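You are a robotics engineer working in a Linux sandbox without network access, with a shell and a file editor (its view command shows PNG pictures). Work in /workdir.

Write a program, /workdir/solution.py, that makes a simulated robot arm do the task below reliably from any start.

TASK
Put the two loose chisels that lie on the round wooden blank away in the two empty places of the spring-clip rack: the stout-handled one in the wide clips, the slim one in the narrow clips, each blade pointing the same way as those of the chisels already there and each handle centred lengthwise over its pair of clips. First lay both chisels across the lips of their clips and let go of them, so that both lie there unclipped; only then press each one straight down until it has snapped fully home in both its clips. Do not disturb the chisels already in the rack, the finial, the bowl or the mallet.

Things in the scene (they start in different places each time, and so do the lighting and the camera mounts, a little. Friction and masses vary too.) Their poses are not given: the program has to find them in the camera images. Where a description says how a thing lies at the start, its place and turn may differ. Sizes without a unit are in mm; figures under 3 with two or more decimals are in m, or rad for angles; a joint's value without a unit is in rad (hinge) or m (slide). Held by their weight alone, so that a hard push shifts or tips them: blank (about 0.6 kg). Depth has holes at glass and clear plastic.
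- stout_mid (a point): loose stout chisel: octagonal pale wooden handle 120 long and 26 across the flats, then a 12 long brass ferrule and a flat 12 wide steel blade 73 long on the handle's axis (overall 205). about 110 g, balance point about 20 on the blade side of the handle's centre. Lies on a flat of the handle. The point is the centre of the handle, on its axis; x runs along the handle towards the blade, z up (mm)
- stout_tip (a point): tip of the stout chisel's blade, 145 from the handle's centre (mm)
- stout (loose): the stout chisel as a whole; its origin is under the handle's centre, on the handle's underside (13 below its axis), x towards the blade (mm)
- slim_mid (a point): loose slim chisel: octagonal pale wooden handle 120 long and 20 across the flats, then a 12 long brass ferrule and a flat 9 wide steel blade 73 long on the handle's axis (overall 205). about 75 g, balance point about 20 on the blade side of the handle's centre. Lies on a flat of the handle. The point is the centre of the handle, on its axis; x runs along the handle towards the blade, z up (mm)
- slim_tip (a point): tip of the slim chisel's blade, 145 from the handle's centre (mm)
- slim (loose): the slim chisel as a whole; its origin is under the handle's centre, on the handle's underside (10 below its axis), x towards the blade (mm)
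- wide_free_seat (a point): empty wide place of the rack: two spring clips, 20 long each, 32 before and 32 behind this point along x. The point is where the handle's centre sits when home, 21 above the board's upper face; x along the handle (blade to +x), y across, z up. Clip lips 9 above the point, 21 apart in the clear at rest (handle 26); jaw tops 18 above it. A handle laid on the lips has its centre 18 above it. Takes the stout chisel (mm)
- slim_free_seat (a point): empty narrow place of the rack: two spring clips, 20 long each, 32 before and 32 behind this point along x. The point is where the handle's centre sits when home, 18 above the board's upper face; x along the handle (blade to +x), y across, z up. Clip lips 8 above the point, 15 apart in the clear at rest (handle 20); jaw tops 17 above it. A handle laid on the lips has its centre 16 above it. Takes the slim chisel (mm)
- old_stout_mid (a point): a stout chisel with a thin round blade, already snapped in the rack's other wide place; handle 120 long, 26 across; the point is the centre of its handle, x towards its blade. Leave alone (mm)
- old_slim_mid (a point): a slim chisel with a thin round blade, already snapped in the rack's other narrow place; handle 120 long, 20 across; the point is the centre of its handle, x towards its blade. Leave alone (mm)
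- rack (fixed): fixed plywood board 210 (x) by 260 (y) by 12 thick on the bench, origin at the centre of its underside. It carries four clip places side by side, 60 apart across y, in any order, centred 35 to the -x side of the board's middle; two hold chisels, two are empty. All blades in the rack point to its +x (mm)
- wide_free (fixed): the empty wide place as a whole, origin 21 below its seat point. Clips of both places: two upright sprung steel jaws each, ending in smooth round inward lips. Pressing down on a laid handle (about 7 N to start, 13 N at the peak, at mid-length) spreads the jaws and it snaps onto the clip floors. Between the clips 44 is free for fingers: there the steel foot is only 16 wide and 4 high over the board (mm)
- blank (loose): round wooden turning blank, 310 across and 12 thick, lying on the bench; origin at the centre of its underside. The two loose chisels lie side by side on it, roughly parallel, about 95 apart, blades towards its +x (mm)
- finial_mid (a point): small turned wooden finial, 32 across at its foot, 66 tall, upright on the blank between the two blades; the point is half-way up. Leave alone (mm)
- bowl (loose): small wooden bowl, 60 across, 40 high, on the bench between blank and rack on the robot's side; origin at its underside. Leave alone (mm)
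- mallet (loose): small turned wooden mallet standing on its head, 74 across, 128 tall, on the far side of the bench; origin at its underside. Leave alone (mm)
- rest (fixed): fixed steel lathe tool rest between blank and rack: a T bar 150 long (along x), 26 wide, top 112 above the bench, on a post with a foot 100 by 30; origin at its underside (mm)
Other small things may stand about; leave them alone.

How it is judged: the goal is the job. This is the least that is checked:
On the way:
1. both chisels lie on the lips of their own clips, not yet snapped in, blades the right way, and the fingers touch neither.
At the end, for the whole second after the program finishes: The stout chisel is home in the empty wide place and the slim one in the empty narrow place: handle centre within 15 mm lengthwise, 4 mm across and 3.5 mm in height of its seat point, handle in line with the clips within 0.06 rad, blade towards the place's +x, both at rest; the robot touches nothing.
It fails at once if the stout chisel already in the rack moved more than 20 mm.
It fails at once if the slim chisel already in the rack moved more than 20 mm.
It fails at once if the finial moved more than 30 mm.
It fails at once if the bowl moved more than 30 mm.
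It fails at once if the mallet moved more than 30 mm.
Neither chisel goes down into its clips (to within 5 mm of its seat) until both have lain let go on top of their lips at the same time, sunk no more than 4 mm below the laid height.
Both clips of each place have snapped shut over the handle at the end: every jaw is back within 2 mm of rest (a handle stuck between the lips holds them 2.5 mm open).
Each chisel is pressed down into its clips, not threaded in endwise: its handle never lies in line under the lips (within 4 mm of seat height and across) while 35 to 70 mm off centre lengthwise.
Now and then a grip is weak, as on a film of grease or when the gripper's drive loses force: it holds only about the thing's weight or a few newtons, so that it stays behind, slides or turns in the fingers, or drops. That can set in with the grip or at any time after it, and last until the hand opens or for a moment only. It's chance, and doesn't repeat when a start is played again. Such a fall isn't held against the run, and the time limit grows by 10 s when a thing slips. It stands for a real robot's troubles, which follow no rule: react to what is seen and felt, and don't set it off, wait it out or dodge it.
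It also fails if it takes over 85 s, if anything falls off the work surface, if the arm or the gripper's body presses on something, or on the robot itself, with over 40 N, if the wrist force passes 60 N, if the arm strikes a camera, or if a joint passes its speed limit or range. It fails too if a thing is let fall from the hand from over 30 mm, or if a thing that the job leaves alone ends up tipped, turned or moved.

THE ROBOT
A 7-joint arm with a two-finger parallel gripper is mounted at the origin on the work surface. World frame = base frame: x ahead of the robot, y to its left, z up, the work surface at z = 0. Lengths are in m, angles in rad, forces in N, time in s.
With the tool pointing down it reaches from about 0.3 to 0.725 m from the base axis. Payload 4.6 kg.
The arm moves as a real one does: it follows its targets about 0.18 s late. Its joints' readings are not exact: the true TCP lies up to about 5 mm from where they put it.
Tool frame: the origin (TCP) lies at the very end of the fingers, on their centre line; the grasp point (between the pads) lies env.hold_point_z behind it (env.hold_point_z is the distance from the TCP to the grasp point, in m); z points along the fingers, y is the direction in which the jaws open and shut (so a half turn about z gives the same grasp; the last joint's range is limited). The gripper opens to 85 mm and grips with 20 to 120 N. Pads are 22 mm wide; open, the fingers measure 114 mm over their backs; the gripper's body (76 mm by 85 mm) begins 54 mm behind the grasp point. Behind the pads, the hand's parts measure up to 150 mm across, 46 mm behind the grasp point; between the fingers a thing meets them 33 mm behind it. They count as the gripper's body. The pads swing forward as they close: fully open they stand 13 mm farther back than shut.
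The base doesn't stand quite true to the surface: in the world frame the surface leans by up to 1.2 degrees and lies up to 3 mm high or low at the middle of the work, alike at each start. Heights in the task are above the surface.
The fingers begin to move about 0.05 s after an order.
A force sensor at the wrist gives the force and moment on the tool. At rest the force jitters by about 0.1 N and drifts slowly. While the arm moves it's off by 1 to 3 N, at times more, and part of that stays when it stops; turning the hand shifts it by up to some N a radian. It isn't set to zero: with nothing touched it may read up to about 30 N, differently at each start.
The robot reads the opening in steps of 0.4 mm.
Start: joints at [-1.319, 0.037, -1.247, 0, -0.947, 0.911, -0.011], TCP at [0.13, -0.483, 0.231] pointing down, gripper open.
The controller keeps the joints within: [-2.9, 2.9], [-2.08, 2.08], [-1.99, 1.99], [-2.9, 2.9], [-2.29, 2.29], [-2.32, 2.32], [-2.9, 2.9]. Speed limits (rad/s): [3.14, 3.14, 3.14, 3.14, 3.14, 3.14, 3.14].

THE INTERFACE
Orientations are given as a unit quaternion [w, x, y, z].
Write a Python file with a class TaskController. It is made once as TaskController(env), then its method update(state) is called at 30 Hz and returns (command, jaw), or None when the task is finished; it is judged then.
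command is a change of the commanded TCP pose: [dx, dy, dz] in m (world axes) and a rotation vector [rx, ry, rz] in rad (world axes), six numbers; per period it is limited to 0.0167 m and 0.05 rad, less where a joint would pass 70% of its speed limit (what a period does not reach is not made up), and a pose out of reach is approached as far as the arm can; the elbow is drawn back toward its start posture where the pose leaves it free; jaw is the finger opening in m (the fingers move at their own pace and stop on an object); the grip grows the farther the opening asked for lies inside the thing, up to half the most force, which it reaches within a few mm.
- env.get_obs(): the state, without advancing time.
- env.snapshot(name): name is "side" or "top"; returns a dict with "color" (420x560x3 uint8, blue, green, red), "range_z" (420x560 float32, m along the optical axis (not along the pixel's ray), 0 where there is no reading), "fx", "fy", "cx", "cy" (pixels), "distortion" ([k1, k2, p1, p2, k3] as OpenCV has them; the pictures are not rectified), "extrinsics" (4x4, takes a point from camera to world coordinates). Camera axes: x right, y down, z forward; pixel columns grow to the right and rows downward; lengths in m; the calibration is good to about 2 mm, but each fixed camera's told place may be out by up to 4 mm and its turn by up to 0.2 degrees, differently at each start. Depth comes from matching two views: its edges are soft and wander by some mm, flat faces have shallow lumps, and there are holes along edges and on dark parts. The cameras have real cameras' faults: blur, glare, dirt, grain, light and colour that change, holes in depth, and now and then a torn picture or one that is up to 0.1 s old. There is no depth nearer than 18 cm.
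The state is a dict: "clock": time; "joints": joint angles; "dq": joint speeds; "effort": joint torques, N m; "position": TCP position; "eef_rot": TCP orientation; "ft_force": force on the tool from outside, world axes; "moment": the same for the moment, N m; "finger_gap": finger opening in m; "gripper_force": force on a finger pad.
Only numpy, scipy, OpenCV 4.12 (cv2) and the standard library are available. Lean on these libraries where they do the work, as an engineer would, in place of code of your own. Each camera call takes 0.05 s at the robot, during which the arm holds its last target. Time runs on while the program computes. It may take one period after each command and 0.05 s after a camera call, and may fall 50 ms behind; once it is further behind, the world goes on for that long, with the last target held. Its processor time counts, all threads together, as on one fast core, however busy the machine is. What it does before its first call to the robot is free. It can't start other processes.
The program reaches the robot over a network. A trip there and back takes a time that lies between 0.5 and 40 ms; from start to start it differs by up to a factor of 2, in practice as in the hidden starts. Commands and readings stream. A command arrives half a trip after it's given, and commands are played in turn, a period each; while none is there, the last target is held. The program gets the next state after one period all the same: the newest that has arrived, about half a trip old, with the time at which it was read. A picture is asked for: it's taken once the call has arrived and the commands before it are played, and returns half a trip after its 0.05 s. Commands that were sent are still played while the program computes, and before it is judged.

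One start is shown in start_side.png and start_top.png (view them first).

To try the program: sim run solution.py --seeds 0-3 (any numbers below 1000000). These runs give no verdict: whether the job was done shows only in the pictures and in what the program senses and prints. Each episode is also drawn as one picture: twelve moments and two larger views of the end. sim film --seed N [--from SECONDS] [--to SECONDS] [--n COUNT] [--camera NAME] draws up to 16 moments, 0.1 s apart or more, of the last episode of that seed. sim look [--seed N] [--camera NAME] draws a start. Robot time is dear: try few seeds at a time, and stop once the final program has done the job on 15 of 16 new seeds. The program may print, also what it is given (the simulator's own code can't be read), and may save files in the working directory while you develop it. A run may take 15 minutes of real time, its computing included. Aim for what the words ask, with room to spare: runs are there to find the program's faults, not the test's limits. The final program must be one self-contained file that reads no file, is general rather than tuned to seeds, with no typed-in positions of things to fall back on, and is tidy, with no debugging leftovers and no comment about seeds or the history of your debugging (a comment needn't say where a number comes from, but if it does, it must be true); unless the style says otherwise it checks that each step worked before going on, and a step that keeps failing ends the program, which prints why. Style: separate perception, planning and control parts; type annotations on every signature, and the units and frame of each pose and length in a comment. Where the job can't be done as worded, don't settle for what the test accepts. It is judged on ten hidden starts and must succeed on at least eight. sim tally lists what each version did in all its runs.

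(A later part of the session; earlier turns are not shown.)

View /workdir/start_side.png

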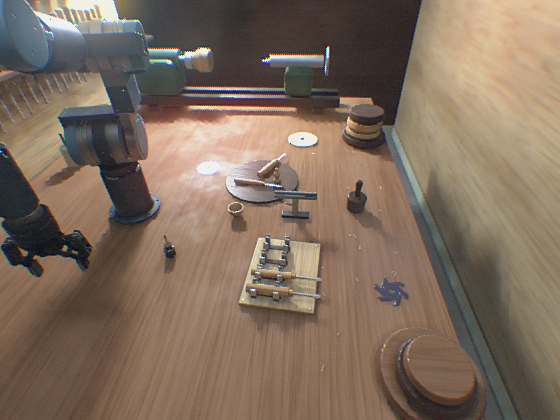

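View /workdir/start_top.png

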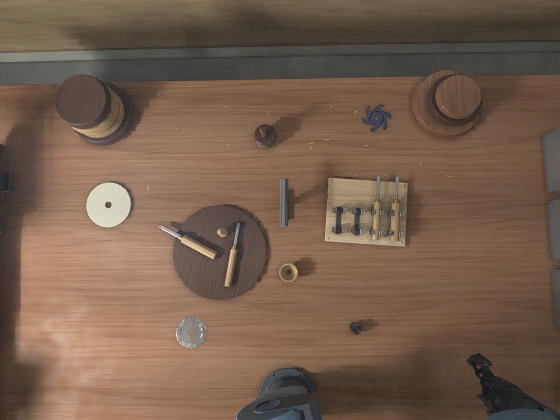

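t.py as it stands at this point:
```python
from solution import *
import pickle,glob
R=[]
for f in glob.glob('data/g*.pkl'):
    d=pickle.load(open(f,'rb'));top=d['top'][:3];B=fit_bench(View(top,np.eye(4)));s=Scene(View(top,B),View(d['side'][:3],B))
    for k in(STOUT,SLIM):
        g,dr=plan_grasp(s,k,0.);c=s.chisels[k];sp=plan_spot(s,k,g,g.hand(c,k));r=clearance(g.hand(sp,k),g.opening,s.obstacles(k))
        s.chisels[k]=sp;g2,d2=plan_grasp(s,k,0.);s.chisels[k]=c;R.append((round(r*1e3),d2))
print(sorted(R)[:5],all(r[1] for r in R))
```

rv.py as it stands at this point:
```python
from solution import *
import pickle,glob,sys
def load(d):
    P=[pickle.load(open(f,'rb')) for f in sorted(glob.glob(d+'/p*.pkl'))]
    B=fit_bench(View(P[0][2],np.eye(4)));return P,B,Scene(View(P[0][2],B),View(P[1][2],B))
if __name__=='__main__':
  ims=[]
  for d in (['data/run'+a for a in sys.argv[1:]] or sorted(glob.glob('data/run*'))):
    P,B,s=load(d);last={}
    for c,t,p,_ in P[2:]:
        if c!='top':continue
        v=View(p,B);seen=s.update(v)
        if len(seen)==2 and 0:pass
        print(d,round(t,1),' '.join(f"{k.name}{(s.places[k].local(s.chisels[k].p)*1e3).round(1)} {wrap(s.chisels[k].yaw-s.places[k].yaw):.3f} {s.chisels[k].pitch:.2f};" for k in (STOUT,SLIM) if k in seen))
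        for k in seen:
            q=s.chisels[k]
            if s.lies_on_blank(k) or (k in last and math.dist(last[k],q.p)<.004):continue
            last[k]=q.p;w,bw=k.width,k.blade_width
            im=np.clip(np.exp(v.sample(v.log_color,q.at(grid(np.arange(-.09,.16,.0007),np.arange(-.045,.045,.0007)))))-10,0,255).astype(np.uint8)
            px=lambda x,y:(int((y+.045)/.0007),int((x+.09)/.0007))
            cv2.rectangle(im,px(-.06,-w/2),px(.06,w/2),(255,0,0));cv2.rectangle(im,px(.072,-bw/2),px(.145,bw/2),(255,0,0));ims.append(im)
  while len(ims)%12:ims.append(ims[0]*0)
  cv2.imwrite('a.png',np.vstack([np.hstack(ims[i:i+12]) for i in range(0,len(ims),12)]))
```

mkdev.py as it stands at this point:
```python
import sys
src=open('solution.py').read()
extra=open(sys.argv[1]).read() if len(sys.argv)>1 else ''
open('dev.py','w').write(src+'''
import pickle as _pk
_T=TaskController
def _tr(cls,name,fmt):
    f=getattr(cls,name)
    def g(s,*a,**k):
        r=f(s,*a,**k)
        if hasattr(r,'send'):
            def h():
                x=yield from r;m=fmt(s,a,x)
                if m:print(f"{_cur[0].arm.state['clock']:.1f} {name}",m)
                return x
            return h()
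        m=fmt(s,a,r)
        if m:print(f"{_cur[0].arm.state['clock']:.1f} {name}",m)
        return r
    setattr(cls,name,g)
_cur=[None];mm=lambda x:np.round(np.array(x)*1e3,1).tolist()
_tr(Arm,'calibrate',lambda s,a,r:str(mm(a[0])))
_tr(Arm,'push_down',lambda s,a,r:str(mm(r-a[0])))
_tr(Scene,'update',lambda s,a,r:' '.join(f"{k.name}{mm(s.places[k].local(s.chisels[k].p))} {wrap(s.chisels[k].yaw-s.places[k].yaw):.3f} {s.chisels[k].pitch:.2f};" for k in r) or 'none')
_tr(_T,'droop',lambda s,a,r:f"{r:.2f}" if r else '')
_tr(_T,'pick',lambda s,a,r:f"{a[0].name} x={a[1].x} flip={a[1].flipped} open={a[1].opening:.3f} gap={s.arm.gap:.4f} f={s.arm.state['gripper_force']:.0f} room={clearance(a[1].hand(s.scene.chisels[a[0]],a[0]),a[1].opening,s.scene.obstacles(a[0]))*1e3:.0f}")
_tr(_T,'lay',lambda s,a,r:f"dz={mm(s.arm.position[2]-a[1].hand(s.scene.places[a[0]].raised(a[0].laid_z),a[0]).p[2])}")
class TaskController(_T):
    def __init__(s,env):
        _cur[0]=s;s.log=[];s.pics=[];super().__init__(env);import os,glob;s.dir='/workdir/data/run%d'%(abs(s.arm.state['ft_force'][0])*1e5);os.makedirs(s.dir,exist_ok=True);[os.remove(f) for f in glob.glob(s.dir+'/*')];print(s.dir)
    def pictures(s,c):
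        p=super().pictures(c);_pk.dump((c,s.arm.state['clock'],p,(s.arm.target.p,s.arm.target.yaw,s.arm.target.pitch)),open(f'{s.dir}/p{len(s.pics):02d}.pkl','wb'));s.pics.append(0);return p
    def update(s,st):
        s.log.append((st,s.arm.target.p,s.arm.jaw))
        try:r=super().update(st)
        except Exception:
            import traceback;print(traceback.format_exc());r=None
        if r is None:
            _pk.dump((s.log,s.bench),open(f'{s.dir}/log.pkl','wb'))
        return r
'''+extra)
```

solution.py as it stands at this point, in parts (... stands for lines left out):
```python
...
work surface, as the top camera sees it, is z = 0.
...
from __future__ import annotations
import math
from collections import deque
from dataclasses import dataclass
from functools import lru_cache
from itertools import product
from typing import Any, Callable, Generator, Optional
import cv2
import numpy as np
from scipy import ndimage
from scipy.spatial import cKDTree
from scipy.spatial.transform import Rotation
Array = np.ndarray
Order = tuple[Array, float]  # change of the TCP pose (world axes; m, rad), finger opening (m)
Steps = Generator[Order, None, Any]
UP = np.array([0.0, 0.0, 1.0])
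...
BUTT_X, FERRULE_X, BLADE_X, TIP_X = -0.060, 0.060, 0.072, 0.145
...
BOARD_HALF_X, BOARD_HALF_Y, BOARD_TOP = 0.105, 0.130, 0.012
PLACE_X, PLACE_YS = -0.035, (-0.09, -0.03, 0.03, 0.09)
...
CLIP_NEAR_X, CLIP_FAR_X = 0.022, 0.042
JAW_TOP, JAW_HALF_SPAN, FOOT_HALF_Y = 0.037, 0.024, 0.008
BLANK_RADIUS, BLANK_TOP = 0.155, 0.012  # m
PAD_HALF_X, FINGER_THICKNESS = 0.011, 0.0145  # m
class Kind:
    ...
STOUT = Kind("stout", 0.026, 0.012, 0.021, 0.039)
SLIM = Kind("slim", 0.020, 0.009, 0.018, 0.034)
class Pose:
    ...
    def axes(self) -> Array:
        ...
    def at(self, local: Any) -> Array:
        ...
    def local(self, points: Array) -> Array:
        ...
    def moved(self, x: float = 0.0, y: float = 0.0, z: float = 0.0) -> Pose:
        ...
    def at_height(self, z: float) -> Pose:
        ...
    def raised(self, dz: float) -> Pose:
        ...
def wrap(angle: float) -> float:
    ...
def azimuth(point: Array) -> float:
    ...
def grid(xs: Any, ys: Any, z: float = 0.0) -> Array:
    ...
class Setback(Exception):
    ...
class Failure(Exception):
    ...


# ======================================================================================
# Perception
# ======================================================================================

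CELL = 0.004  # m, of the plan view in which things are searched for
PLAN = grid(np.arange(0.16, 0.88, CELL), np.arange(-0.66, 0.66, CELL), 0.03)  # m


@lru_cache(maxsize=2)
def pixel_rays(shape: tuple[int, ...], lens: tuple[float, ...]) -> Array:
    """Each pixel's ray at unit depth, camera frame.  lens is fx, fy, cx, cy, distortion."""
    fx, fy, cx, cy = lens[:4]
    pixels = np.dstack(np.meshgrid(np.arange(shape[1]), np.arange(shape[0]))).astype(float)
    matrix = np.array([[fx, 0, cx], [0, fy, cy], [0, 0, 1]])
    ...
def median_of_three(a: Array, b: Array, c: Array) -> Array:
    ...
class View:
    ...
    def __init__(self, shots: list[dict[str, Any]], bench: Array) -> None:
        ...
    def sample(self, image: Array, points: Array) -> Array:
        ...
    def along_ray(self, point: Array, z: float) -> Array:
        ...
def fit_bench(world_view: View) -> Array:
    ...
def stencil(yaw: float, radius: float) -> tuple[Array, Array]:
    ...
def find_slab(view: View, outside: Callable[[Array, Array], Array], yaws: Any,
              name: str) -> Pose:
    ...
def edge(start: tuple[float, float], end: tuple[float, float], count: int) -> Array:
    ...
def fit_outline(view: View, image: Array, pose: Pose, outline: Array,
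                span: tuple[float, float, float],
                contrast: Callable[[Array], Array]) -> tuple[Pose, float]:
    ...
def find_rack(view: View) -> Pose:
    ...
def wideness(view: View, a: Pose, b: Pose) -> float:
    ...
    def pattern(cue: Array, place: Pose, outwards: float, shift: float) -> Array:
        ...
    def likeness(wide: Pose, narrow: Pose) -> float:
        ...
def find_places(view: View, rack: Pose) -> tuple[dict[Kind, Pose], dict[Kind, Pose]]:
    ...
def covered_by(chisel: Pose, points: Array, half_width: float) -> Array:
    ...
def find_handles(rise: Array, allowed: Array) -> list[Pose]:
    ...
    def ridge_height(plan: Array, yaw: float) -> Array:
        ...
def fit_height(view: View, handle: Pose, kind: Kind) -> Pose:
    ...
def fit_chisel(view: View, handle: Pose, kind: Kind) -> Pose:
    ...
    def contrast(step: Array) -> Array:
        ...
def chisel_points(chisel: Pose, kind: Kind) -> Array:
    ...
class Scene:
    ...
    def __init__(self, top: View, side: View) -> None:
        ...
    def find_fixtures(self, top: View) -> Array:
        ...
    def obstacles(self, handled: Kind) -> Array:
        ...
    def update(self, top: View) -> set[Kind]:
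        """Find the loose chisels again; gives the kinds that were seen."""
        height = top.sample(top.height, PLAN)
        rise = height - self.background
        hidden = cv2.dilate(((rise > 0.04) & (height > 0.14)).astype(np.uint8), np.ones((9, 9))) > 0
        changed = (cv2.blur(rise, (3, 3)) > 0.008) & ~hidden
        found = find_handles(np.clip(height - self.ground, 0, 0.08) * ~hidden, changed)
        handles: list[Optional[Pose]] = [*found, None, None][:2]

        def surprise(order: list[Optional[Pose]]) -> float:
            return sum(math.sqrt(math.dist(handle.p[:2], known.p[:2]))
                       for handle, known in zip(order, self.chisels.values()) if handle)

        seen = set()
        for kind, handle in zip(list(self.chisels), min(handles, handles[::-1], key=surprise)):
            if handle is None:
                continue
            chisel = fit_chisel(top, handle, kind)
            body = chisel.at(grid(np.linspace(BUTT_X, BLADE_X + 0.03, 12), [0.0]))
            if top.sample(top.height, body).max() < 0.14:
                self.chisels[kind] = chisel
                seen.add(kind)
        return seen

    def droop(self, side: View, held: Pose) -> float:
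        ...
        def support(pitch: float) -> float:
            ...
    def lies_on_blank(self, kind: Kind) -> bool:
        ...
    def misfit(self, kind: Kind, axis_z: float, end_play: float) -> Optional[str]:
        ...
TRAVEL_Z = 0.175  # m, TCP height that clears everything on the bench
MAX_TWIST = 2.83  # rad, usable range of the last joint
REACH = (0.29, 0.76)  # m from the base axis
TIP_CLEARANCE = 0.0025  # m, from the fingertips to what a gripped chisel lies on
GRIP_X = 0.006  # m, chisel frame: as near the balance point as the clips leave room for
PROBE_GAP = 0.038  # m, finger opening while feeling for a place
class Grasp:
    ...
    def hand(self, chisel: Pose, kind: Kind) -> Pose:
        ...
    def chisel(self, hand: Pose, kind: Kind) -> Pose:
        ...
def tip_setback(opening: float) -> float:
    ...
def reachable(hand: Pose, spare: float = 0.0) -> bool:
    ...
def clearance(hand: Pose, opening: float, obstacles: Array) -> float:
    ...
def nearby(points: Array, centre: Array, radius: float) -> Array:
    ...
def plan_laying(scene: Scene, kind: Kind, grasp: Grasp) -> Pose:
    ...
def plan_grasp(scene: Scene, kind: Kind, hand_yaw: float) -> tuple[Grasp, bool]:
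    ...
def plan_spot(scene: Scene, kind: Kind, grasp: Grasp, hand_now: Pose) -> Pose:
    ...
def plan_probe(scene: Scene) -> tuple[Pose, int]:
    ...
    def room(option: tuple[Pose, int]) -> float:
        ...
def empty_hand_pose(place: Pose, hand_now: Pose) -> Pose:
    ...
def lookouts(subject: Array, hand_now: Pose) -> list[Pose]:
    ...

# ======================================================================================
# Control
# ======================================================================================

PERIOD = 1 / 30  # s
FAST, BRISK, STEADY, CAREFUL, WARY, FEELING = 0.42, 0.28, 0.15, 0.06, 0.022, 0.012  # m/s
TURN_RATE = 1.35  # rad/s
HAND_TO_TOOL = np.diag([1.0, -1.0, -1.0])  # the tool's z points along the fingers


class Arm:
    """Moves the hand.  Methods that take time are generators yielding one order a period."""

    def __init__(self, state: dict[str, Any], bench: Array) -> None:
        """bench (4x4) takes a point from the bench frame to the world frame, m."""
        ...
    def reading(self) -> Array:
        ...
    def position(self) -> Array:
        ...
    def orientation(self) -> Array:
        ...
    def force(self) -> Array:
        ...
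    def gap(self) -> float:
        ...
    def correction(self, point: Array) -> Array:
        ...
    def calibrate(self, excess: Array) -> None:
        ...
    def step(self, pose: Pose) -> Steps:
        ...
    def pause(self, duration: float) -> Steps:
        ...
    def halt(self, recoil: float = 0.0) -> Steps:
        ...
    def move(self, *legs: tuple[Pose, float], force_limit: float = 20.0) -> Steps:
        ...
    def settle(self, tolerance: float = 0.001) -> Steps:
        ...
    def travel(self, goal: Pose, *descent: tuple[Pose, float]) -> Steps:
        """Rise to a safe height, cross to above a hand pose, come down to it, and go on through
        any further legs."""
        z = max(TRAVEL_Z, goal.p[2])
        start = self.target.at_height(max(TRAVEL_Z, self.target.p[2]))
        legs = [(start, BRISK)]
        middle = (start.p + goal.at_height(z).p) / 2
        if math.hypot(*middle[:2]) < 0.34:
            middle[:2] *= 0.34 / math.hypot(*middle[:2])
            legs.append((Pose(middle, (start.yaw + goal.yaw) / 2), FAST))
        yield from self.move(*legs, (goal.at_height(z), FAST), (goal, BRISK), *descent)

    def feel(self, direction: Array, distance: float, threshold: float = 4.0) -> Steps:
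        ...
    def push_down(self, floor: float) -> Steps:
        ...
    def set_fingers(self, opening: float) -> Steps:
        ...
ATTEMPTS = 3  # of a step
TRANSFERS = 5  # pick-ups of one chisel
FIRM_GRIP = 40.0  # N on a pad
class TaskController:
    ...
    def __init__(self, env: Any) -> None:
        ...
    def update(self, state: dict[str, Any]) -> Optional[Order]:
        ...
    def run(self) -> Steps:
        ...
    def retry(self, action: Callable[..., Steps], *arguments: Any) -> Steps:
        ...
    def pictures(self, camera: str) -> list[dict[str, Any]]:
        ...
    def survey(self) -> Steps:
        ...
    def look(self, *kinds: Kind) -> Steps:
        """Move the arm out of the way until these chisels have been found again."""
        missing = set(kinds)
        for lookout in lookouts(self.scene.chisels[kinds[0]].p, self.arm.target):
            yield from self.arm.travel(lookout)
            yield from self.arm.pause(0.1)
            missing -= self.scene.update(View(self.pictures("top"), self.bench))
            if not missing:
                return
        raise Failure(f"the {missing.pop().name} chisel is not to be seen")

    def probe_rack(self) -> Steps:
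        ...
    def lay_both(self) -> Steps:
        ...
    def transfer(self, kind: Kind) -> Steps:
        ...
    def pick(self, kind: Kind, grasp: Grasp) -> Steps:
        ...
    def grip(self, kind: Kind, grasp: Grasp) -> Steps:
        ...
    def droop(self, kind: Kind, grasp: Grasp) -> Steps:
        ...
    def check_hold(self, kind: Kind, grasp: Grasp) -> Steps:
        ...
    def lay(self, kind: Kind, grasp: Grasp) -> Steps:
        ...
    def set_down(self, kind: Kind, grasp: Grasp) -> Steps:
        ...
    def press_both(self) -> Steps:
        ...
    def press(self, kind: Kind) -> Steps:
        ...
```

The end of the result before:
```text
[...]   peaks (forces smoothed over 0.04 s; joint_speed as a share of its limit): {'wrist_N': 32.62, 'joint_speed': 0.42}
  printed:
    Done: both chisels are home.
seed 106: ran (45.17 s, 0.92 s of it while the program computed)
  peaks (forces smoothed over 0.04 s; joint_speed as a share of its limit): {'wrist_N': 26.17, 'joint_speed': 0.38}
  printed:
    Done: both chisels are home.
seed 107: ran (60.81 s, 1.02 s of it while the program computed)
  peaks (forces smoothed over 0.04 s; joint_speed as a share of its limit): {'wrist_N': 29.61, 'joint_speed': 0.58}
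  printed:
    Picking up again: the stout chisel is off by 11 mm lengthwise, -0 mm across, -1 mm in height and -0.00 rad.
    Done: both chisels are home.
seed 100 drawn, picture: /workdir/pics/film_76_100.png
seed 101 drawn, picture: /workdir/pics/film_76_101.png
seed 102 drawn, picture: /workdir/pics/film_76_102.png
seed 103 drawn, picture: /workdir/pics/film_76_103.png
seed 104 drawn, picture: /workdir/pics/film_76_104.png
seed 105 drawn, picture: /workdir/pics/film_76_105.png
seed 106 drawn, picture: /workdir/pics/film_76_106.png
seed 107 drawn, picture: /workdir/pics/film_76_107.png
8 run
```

```bash
cd /workdir; cat > h_log.py <<'E'
_U=TaskController
class TaskController(_U):
    def update(s,st):
        r=super().update(st)
        if len(s.log)%15==0:_pk.dump((s.log,s.bench),open(f'{s.dir}/log.pkl','wb'))
        return r if st['clock']<22 else None
E
python3 mkdev.py h_log.py; sim run dev.py --seeds 104 | tee o.txt; cat > t.py <<'E'
import pickle,numpy as np,re
np.set_printoptions(suppress=True,linewidth=200)
d=re.search(r'/workdir/data/run\d+',open('o.txt').read())[0]
log,B=pickle.load(open(d+'/log.pkl','rb'))
for st,tp,j in log[::6]:
    if st['clock']>9:print(round(st['clock'],2),(tp*1e3).round(0),((st['position']-B[:3,3])@B[:3,:3]*1e3).round(0),(st['ft_force']-log[0][0]['ft_force']).round(1),st['joints'].round(2))
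E
python3 t.py
```

View /workdir/pics/film_76_104.png

```text
seed 104: ran (23.32 s, 0.42 s of it while the program computed)
  peaks (forces smoothed over 0.04 s; joint_speed as a share of its limit): {'wrist_N': 27.3, 'joint_speed': 0.35}
  printed:
    /workdir/data/run279666
    10.0 calibrate [3.1, 0.7, -0.3]
    16.5 pick slim x=0.006 flip=False open=0.042 gap=0.0182 f=59 room=44
    21.5 lay dz=-0.5
seed 104 drawn, picture: /workdir/pics/film_77_104.png
1 run
9.16 [611. 273.  24.] [609. 273.  24.] [-0.1 -0.3  0.3] [ 0.4   0.65 -1.    0.02 -0.63  0.86  0.55]
9.36 [613. 273.  24.] [611. 273.  24.] [-0.4  0.1 -0. ] [ 0.4   0.66 -1.    0.02 -0.63  0.87  0.54]
9.56 [616. 273.  24.] [613. 273.  24.] [-0.4 -0.1  0.2] [ 0.4   0.66 -0.99  0.02 -0.62  0.87  0.54]
9.76 [618. 272.  24.] [616. 273.  24.] [ 0.   0.1 -0. ] [ 0.39  0.67 -0.98  0.02 -0.62  0.88  0.54]
9.96 [616. 272.  24.] [617. 272.  24.] [-7.8  2.   3.5] [ 0.39  0.68 -0.97  0.02 -0.62  0.88  0.54]
10.16 [607. 273.  29.] [617. 272.  25.] [-0.1 -0.   0.2] [ 0.39  0.67 -0.97  0.02 -0.62  0.88  0.54]
10.36 [603. 273.  32.] [610. 273.  30.] [0.1 0.1 0.2] [ 0.4   0.65 -1.    0.02 -0.63  0.87  0.54]
10.56 [603. 273.  47.] [607. 274.  33.] [ 0.5  0.3 -0.3] [ 0.4   0.64 -1.    0.02 -0.64  0.87  0.55]
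10.76 [603. 273.  97.] [606. 274.  53.] [-0.2 -0.6 -0.8] [ 0.4   0.62 -0.98  0.02 -0.65  0.9   0.55]
10.96 [602. 270. 151.] [607. 275. 103.] [ 1.2 -0.   0.4] [ 0.4   0.6  -0.91  0.02 -0.66  0.97  0.55]
11.16 [584. 224. 174.] [604. 266. 152.] [0.6 1.4 0.5] [ 0.39  0.56 -0.85  0.02 -0.69  1.04  0.54]
11.36 [554. 147. 175.] [585. 216. 174.] [0.4 1.6 0.2] [ 0.32  0.44 -0.96  0.02 -0.75  1.    0.47]
11.56 [524.  69. 175.] [556. 140. 177.] [-0.4  0.2  0.1] [ 0.21  0.28 -1.12  0.02 -0.83  0.91  0.36]
11.76 [494. -10. 175.] [526.  62. 177.] [-0.6  0.1  0.3] [ 0.08  0.14 -1.26  0.02 -0.9   0.84  0.23]
11.96 [463. -88. 175.] [495. -16. 177.] [-0.8  1.6  0.1] [-0.07  0.04 -1.36  0.02 -0.95  0.8   0.08]
12.16 [ 436. -160.  170.] [465. -94. 176.] [-0.3  0.3 -0.7] [-0.23 -0.02 -1.42  0.02 -0.98  0.78 -0.09]
12.36 [ 427. -183.  131.] [ 439. -159.  166.] [-0.4 -1.2  1.1] [-0.38 -0.04 -1.46  0.01 -0.99  0.75 -0.23]
12.56 [ 426. -183.   87.] [ 430. -180.  128.] [-0.3 -0.4 -0.2] [-0.43 -0.03 -1.53  0.01 -0.97  0.69 -0.28]
12.76 [ 426. -183.   58.] [ 428. -183.   88.] [-0.5  0.1  0.1] [-0.43 -0.01 -1.6   0.01 -0.94  0.62 -0.29]
12.96 [ 426. -183.   40.] [ 428. -183.   58.] [ 0.3  0.4 -0.1] [-0.43  0.01 -1.65  0.01 -0.92  0.58 -0.29]
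13.16 [ 426. -183.   28.] [ 428. -183.   40.] [-0.2 -0.4  0. ] [-0.43  0.03 -1.67  0.01 -0.9   0.56 -0.29]
13.36 [ 426. -183.   21.] [ 428. -184.   28.] [-0.4 -0.1  0. ] [-0.43  0.04 -1.69  0.01 -0.89  0.54 -0.29]
13.56 [ 426. -183.   20.] [ 428. -184.   22.] [-0.1  0.3  0. ] [-0.43  0.05 -1.7   0.01 -0.88  0.53 -0.29]
13.76 [ 426. -183.   18.] [ 428. -183.   20.] [-0.1  0.4 -0.1] [-0.43  0.05 -1.7   0.01 -0.88  0.53 -0.29]
13.96 [ 426. -183.   15.] [ 428. -183.   17.] [0.2 0.4 0. ] [-0.43  0.05 -1.7   0.01 -0.87  0.53 -0.29]
14.16 [ 426. -183.   13.] [ 428. -183.   15.] [-0.   0.1  0.3] [-0.43  0.05 -1.71  0.01 -0.87  0.53 -0.29]
14.36 [ 426. -183.   10.] [ 428. -183.   12.] [-0.2  0.2  0.3] [-0.43  0.05 -1.71  0.01 -0.87  0.53 -0.29]
14.56 [ 426. -183.    8.] [ 428. -183.   10.] [0.3 0.  0.2] [-0.43  0.06 -1.71  0.01 -0.87  0.52 -0.29]
14.76 [ 427. -183.   14.] [ 428. -183.   10.] [-3.4  1.  10.4] [-0.43  0.06 -1.71  0.01 -0.86  0.52 -0.29]
14.96 [ 426. -183.   15.] [ 428. -183.   13.] [-0.2  0.1 -0.1] [-0.43  0.05 -1.71  0.01 -0.87  0.53 -0.29]
15.16 [ 426. -183.   15.] [ 428. -183.   14.] [-0.1  0.   0.1] [-0.43  0.05 -1.71  0.01 -0.87  0.53 -0.29]
15.36 [ 426. -183.   15.] [ 428. -183.   14.] [ 0.   0.1 -0.6] [-0.43  0.05 -1.71  0.01 -0.87  0.53 -0.29]
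15.56 [ 426. -183.   18.] [ 428. -183.   15.] [ 0.2  0.1 -0.6] [-0.43  0.05 -1.71  0.01 -0.87  0.53 -0.29]
15.76 [ 426. -183.   40.] [ 428. -183.   20.] [-0.4 -0.3 -1.6] [-0.43  0.04 -1.7   0.01 -0.87  0.54 -0.29]
15.96 [ 426. -183.   92.] [ 428. -183.   47.] [-0.7  0.1 -1.5] [-0.43  0.02 -1.67  0.01 -0.89  0.58 -0.29]
16.16 [ 426. -183.  147.] [ 429. -183.   98.] [-0.4 -0.3 -1. ] [-0.43 -0.02 -1.59  0.01 -0.93  0.65 -0.29]
16.36 [ 426. -183.  174.] [ 429. -183.  148.] [-0.9 -0.5  0.5] [-0.43 -0.04 -1.5   0.01 -0.96  0.73 -0.29]
16.73 [ 427. -183.  175.] [ 428. -183.  174.] [ 0.1  0.1 -0.9] [-0.44 -0.05 -1.45  0.01 -0.97  0.78 -0.29]
16.93 [ 435. -163.  175.] [ 428. -182.  175.] [-0.  -0.6 -0.7] [-0.43 -0.05 -1.45  0.01 -0.97  0.78 -0.29]
17.13 [463. -93. 175.] [ 440. -153.  175.] [-0.9 -0.4 -0.7] [-0.37 -0.05 -1.45  0.01 -0.97  0.78 -0.22]
17.33 [494. -15. 175.] [468. -86. 175.] [ 0.6  0.2 -0.7] [-0.22 -0.02 -1.42  0.02 -0.96  0.79 -0.07]
17.53 [525.  63. 175.] [500.  -9. 175.] [ 0.4  0.4 -1.4] [-0.05  0.05 -1.36  0.02 -0.92  0.82  0.09]
17.73 [557. 141. 175.] [531.  68. 176.] [-0.7  0.6 -1.6] [ 0.09  0.16 -1.25  0.02 -0.87  0.87  0.24]
17.93 [588. 219. 175.] [563. 146. 176.] [ 0.2  0.1 -1.3] [ 0.22  0.3  -1.1   0.02 -0.8   0.94  0.37]
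18.13 [607. 268. 175.] [593. 221. 176.] [-1.   1.2 -0.8] [ 0.33  0.47 -0.92  0.02 -0.72  1.04  0.48]
18.33 [609. 273. 175.] [609. 264. 175.] [ 0.2  1.  -0.7] [ 0.38  0.58 -0.79  0.02 -0.66  1.11  0.53]
18.71 [609. 273. 172.] [612. 272. 175.] [ 0.   0.  -0.7] [ 0.39  0.6  -0.77  0.02 -0.65  1.13  0.54]
18.91 [609. 273. 137.] [613. 273. 168.] [0.2 0.7 0.4] [ 0.39  0.6  -0.78  0.02 -0.64  1.12  0.54]
19.11 [609. 273.  90.] [613. 273. 131.] [-0.6  0.2 -1.2] [ 0.39  0.6  -0.85  0.02 -0.64  1.05  0.54]
19.31 [609. 273.  71.] [612. 273.  90.] [ 0.   0.1 -1.2] [ 0.39  0.61 -0.92  0.02 -0.63  0.98  0.54]
19.51 [609. 273.  59.] [612. 273.  71.] [-0.1 -0.2 -0.9] [ 0.39  0.62 -0.95  0.02 -0.63  0.95  0.54]
19.71 [609. 273.  51.] [612. 273.  59.] [-0.1 -0.1 -0.6] [ 0.4   0.63 -0.96  0.02 -0.62  0.93  0.54]
19.91 [609. 273.  50.] [612. 273.  52.] [-0.2 -0.1 -0.8] [ 0.4   0.63 -0.97  0.02 -0.62  0.92  0.54]
20.11 [609. 273.  48.] [613. 273.  50.] [-0.1  0.2 -0.8] [ 0.4   0.64 -0.97  0.02 -0.62  0.92  0.54]
20.31 [609. 273.  46.] [613. 273.  48.] [ 0.1  0.2 -0.6] [ 0.4   0.64 -0.97  0.02 -0.62  0.91  0.54]
20.51 [609. 273.  44.] [612. 273.  46.] [ 0.1  0.  -0.4] [ 0.4   0.64 -0.97  0.02 -0.62  0.91  0.54]
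20.71 [609. 273.  41.] [612. 273.  43.] [-0.1  0.  -0.6] [ 0.4   0.64 -0.98  0.02 -0.62  0.9   0.54]
20.91 [609. 273.  39.] [612. 273.  41.] [-0.2  0.1 -0.5] [ 0.4   0.64 -0.98  0.02 -0.62  0.9   0.54]
21.11 [609. 273.  36.] [612. 273.  39.] [ 0.2 -0.1 -0.3] [ 0.4   0.65 -0.98  0.02 -0.62  0.9   0.54]
21.31 [609. 272.  39.] [612. 273.  38.] [-0.3  0.3  0. ] [ 0.4   0.65 -0.98  0.02 -0.62  0.89  0.54]
21.51 [609. 272.  39.] [612. 273.  38.] [-0.1  0.1 -0. ] [ 0.4   0.65 -0.98  0.02 -0.62  0.89  0.54]
```

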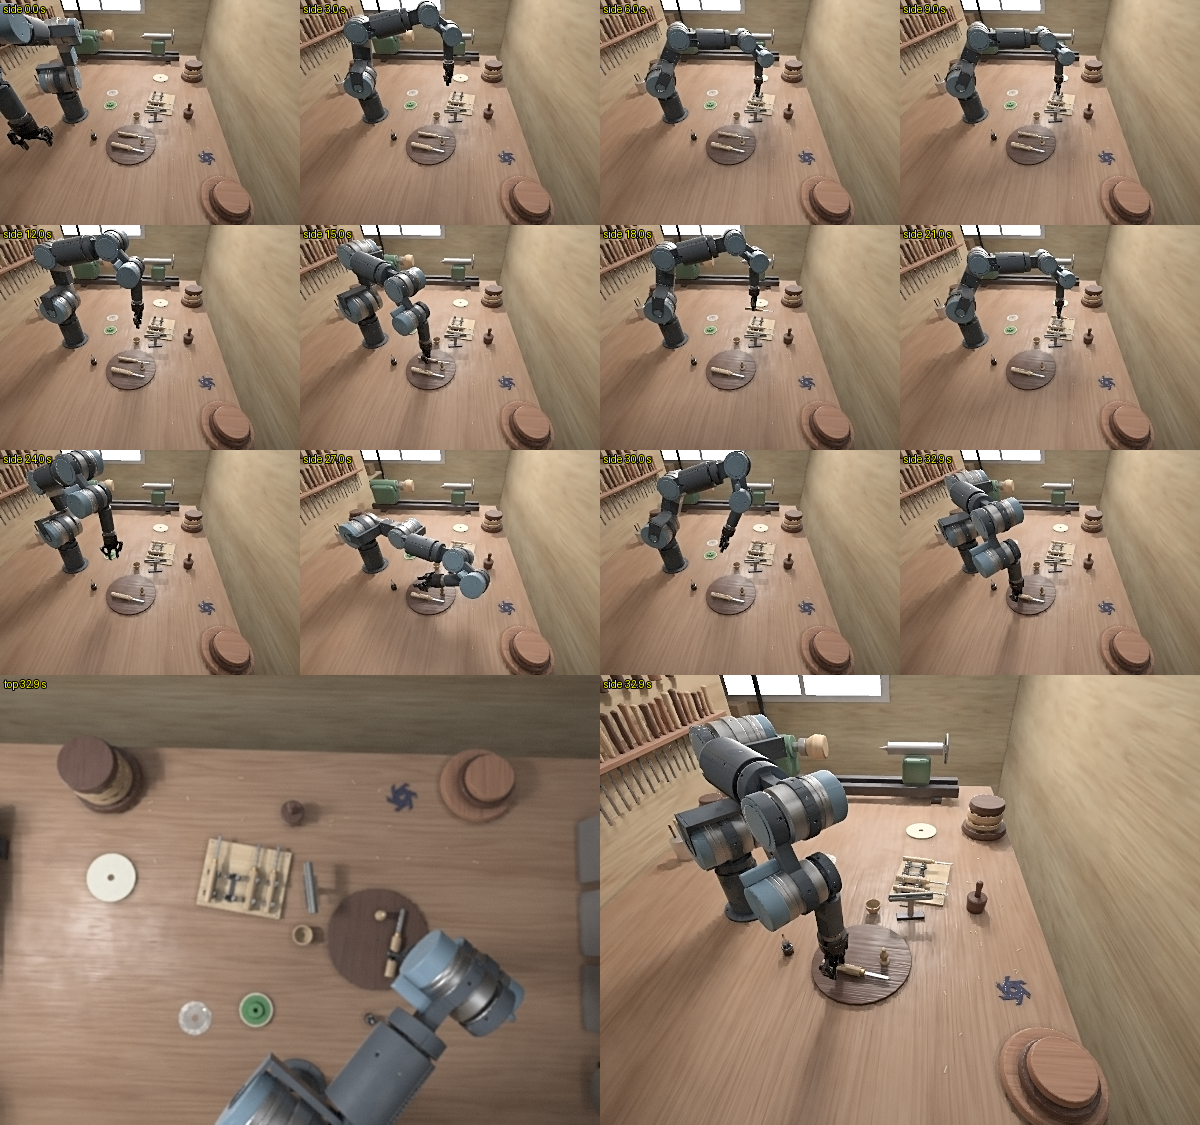

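```bash
cd /workdir; cat > e12.py <<'E'
exec(open('ed.py').read())
rep("            body = chisel.at(grid(","                self.chisels[kind] = chisel",'''            partly_hidden = (covered_by(Pose(handle.p, chisel.yaw), PLAN, 0.015) & hidden).any()
            if not partly_hidden and abs(chisel.pitch) < MAX_LEAN:
''')
sub('''"""Find the loose chisels again; gives the kinds that were seen."""''','''"""Find the loose chisels again; gives the kinds that were seen in full.  The poses of
        the others stay as they were."""''')
sub("0.66, CELL), 0.03)  # m\n","0.66, CELL), 0.03)  # m\nMAX_LEAN = 0.6  # rad, of a chisel that is taken to be lying\n")
rep('        """Rise to a safe height, cross',"    def feel",'''        """Rise to a safe height and cross to above a hand pose.  Once surely there, come down to
        it and go on through any further legs."""
        start = self.target.at_height(max(TRAVEL_Z, self.target.p[2]))
        above = goal.at_height(max(TRAVEL_Z, goal.p[2]))
        legs = [(start, BRISK)]
        middle = (start.p + above.p) / 2
        if math.hypot(*middle[:2]) < BASE_BERTH:
            middle[:2] *= BASE_BERTH / math.hypot(*middle[:2])
            legs.append((Pose(middle, (start.yaw + goal.yaw) / 2), FAST))
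        yield from self.move(*legs, (above, FAST))
        yield from self.settle(0.004)
        if goal.p[2] < TRAVEL_Z:
            yield from self.move((goal, BRISK), *descent)

''')
sub("TURN_RATE = 1.35  # rad/s\n","TURN_RATE = 1.35  # rad/s\nBASE_BERTH = 0.34  # m, from the base axis to the middle of a crossing\n")
sub("            yield from self.arm.pause(0.1)\n            missing","            missing")
open('solution.py','w').write(s)
E
python3 e12.py; cat > t.py <<'E'
from rv import *
np.set_printoptions(suppress=True,linewidth=200,precision=2)
cal={723676:[-3.2,1.8],54030:[-4.4,-.4],658708:[-.4,5.3],390295:[.3,4.1],563986:[-1,-2.2],345063:[-4,-.4],901303:[-1.8,-1.2],797898:[4.9,6.3],210781:[1.8,-2.8]}
new={778731:[-1.7,1],588468:[-3.1,-1],1555311:[-.2,3.3],323702:[-.8,3.4],892680:[-7.9,-2.8],278626:[3.3,-2.1],110271:[.7,3],420610:[-3.6,6.3]}
rows=[];nseen=0
for d,c in {**cal,**new}.items():
    P,B,s=load(f'data/run{d}');prev=dict(s.chisels);done=set();c=np.array(c)
    for cam,t,p,_ in P[2:]:
        if cam!='top':continue
        seen=s.update(View(p,B));print(len(seen),end='')
        for k in seen:
            if s.misfit(k,k.laid_z,.02):prev[k]=s.chisels[k]
            elif k not in done:
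                done.add(k);pl=s.places[k];e=pl.local(s.chisels[k].p)[0]*1e3;th=prev[k].yaw;u=np.array([math.cos(th),math.sin(th)]);D=(prev[k].p-pl.p)[:2]
                if np.linalg.norm(D)<.1:continue
                sh=1 if d in cal else .4+.6*math.exp(-(np.linalg.norm(D)/.4)**4)
                rows.append([e+sh*u@c,1,u@c,u@D,u[0]*D[1]-u[1]*D[0],d in new,e])
    print(end=' ')
R=np.array(rows);print()
for m in(R[:,5]==0,R[:,5]==1):
    r=R[m];c=np.linalg.lstsq(r[:,1:5],r[:,0],rcond=None)[0];print(len(r),c,(r[:,1:5]@c-r[:,0]).std(),r[:,6].mean(),r[:,6].std())
E
python3 t.py
```

```text
222 122 222 222 222 222 122 2122 22222 12222 122 122 21222 222 22222 2222 2222 
18 [ 0.7   0.55 -7.58 -4.46] 1.2075209754839398 3.2538945770126984 3.631125624879604
15 [ 1.2   1.04 -3.09 -2.52] 1.1114132863051778 1.2022522425714657 2.4192873089285145
```

```bash
cd /workdir; python3 mkdev.py; sim run dev.py --seeds 100,104,107 | tee o.txt; python3 rv.py $(grep -o 'run[0-9]\+' o.txt | cut -c4-) >/dev/null
```

View /workdir/a.png

```text
seed 100: ran (62.68 s, 1.11 s of it while the program computed)
  peaks (forces smoothed over 0.04 s; joint_speed as a share of its limit): {'wrist_N': 29.17, 'joint_speed': 0.59}
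  printed:
    /workdir/data/run1687771
    10.0 calibrate [-1.1, 6.9, 2.3]
    17.4 pick stout x=0.006 flip=True open=0.048 gap=0.0252 f=29 room=22
    22.8 lay dz=0.5
    24.9 update stout[-4.1, 1.8, 37.7] -0.015 0.00; slim[20.0, -494.5, 9.6] 1.340 0.00;
    31.1 pick slim x=0.006 flip=False open=0.042 gap=0.0182 f=59 room=73
    36.2 lay dz=-0.3
    38.3 update stout[-4.6, 1.8, 38.1] -0.015 0.00; slim[9.1, 0.5, 34.8] -0.006 0.00;
    Picking up again: the slim chisel is off by 9 mm lengthwise, 1 mm across, 1 mm in height and -0.01 rad.
    45.5 pick slim x=-0.00457086329060744 flip=False open=0.042 gap=0.0182 f=62 room=6
    48.9 lay dz=4.2
    51.0 update stout[-4.3, 1.6, 37.5] -0.009 0.00; slim[-1.0, 0.8, 33.6] -0.003 0.00;
    55.8 push_down -0.3
    59.0 push_down -0.4
    61.0 update stout[-4.1, 2.1, 19.0] -0.012 0.00; slim[-1.0, 1.6, 18.5] -0.015 0.00;
    Done: both chisels are home.
seed 104: ran (49.98 s, 0.88 s of it while the program computed)
  peaks (forces smoothed over 0.04 s; joint_speed as a share of its limit): {'wrist_N': 29.11, 'joint_speed': 0.53}
  printed:
    /workdir/data/run279666
    10.5 calibrate [3.1, 0.7, -0.3]
    17.6 pick slim x=0.006 flip=False open=0.042 gap=0.0182 f=59 room=44
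    22.6 lay dz=-0.5
    24.9 update slim[3.4, 0.9, 31.1] -0.001 0.00;
    31.0 pick stout x=0.006 flip=False open=0.048 gap=0.0244 f=62 room=74
    35.9 lay dz=3.2
    38.0 update stout[3.9, 1.1, 40.1] -0.005 0.00; slim[3.4, 0.9, 31.0] -0.001 0.00;
    42.8 push_down -0.4
    46.0 push_down -0.4
    48.3 update stout[3.6, 0.8, 21.7] -0.005 0.00; slim[3.4, 1.7, 16.5] -0.008 0.00;
    Done: both chisels are home.
seed 107: ran (63.3 s, 1.12 s of it while the program computed)
  peaks (forces smoothed over 0.04 s; joint_speed as a share of its limit): {'wrist_N': 27.74, 'joint_speed': 0.58}
  printed:
    /workdir/data/run96505
    9.9 calibrate [-0.5, 7.7, 5.6]
    17.1 pick slim x=0.006 flip=False open=0.042 gap=0.0182 f=59 room=14
    21.7 lay dz=6.9
    23.8 update stout[-106.0, -409.6, 12.5] 1.610 0.00; slim[-3.8, -0.2, 30.5] 0.002 0.00;
    31.2 pick stout x=0.006 flip=False open=0.048 gap=0.0248 f=48 room=81
    36.3 lay dz=0.5
    38.4 update stout[11.9, -0.1, 37.3] 0.001 0.00; slim[-3.8, -0.5, 30.9] 0.005 0.00;
    Picking up again: the stout chisel is off by 12 mm lengthwise, -0 mm across, -2 mm in height and 0.00 rad.
    45.6 pick stout x=-0.005952074831613939 flip=False open=0.048 gap=0.0244 f=60 room=5
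    49.5 lay dz=-2.2
    51.5 update stout[-0.4, -0.3, 38.5] 0.001 0.00; slim[-3.8, -0.4, 31.2] 0.002 0.00;
    56.2 push_down -0.4
    59.4 push_down -0.2
    61.6 update stout[-1.1, -0.0, 20.6] -0.005 0.00; slim[-2.9, 0.1, 15.4] -0.001 0.00;
    Done: both chisels are home.
seed 100 drawn, picture: /workdir/pics/film_80_100.png
seed 104 drawn, picture: /workdir/pics/film_80_104.png
seed 107 drawn, picture: /workdir/pics/film_80_107.png
3 run
```

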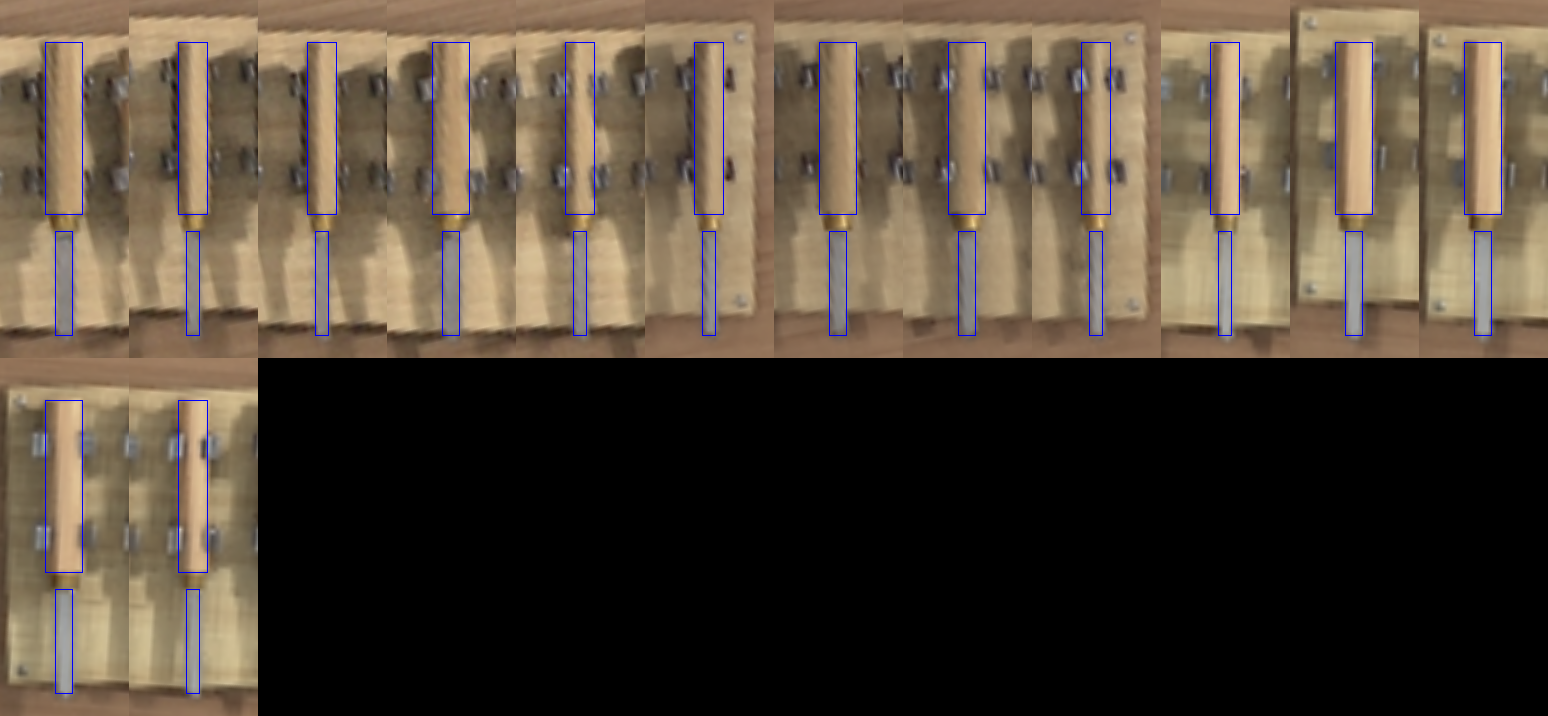

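```bash
cd /workdir; cat > t.py <<'E'
from rv import *
np.set_printoptions(suppress=True,linewidth=200,precision=2)
cal={723676:[-3.2,1.8,-3.2],54030:[-4.4,-.4,1.3],658708:[-.4,5.3,.5],390295:[.3,4.1,-1.3],563986:[-1,-2.2,1.5],345063:[-4,-.4,2.1],901303:[-1.8,-1.2,-2],797898:[4.9,6.3,.2],210781:[1.8,-2.8,-3.2]}
new={778731:[-1.7,1,3.5],588468:[-3.1,-1,2.6],1555311:[-.2,3.3,-10.9],323702:[-.8,3.4,-5.1],892680:[-7.9,-2.8,-6.2],278626:[3.3,-2.1,1.9],110271:[.7,3,-3],420610:[-3.6,6.3,-.1],1687771:[-1.1,6.9,2.3],279666:[3.1,.7,-.3],96505:[-.5,7.7,5.6]}
rows=[]
for d,c3 in {**cal,**new}.items():
    P,B,s=load(f'data/run{d}');prev=dict(s.chisels);done=set();c=np.array(c3[:2])
    for cam,t,p,_ in P[2:]:
        if cam!='top':continue
        for k in s.update(View(p,B)):
            if s.misfit(k,k.laid_z,.02):prev[k]=s.chisels[k]
            elif k not in done:
                done.add(k);pl=s.places[k];e=pl.local(s.chisels[k].p)[0]*1e3;th=prev[k].yaw;u=np.array([math.cos(th),math.sin(th)]);D=(prev[k].p-pl.p)[:2]
                if np.linalg.norm(D)<.1:continue
                sh=1 if d in cal else .4+.6*math.exp(-(np.linalg.norm(D)/.4)**4)
                rows.append([d,e+sh*u@c,1,u@c,u@D,u[0]*D[1]-u[1]*D[0],c3[2]*(u@D),u[0],u[1],sh*u@c])
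R=np.array(rows);np.save('data/reg.npy',R);y=R[:,1];print(len(R),'shrink',np.sqrt(((y-.5*R[:,3])**2).mean()),abs(y-.5*R[:,3]).max(),'full',np.sqrt(((y-R[:,3])**2).mean()))
for cols in([2,3],[3,4],[3,4,5],[2,3,4,5],[2,3,4,5,6],[2,3,4,5,7,8],[2,3,4,5,6,7,8]):
    E=np.concatenate([y[R[:,0]==d]-R[R[:,0]==d][:,cols]@np.linalg.lstsq(R[R[:,0]!=d][:,cols],y[R[:,0]!=d],rcond=None)[0] for d in set(R[:,0])])
    print(cols,np.linalg.lstsq(R[:,cols],y,rcond=None)[0],np.sqrt((E**2).mean()).round(2),abs(E).max().round(1))
E
python3 t.py
```

```text
39 shrink 4.057799732138656 12.455278014336443 full 3.940304904148079
[2, 3] [2.27 0.94] 3.65 8.7
[3, 4] [ 0.79 -7.53] 2.97 8.4
[3, 4, 5] [ 0.8  -7.47 -3.76] 2.74 9.0
[2, 3, 4, 5] [ 1.57  0.88 -6.38 -3.6 ] 2.28 7.4
[2, 3, 4, 5, 6] [ 1.49  0.78 -6.55 -3.84 -0.83] 1.98 6.1
[2, 3, 4, 5, 7, 8] [ 1.82  0.9  -6.37 -3.16 -0.86 -0.05] 2.36 7.2
[2, 3, 4, 5, 6, 7, 8] [ 1.83  0.72 -6.83 -3.4  -1.05 -1.19  0.63] 1.83 4.9
```

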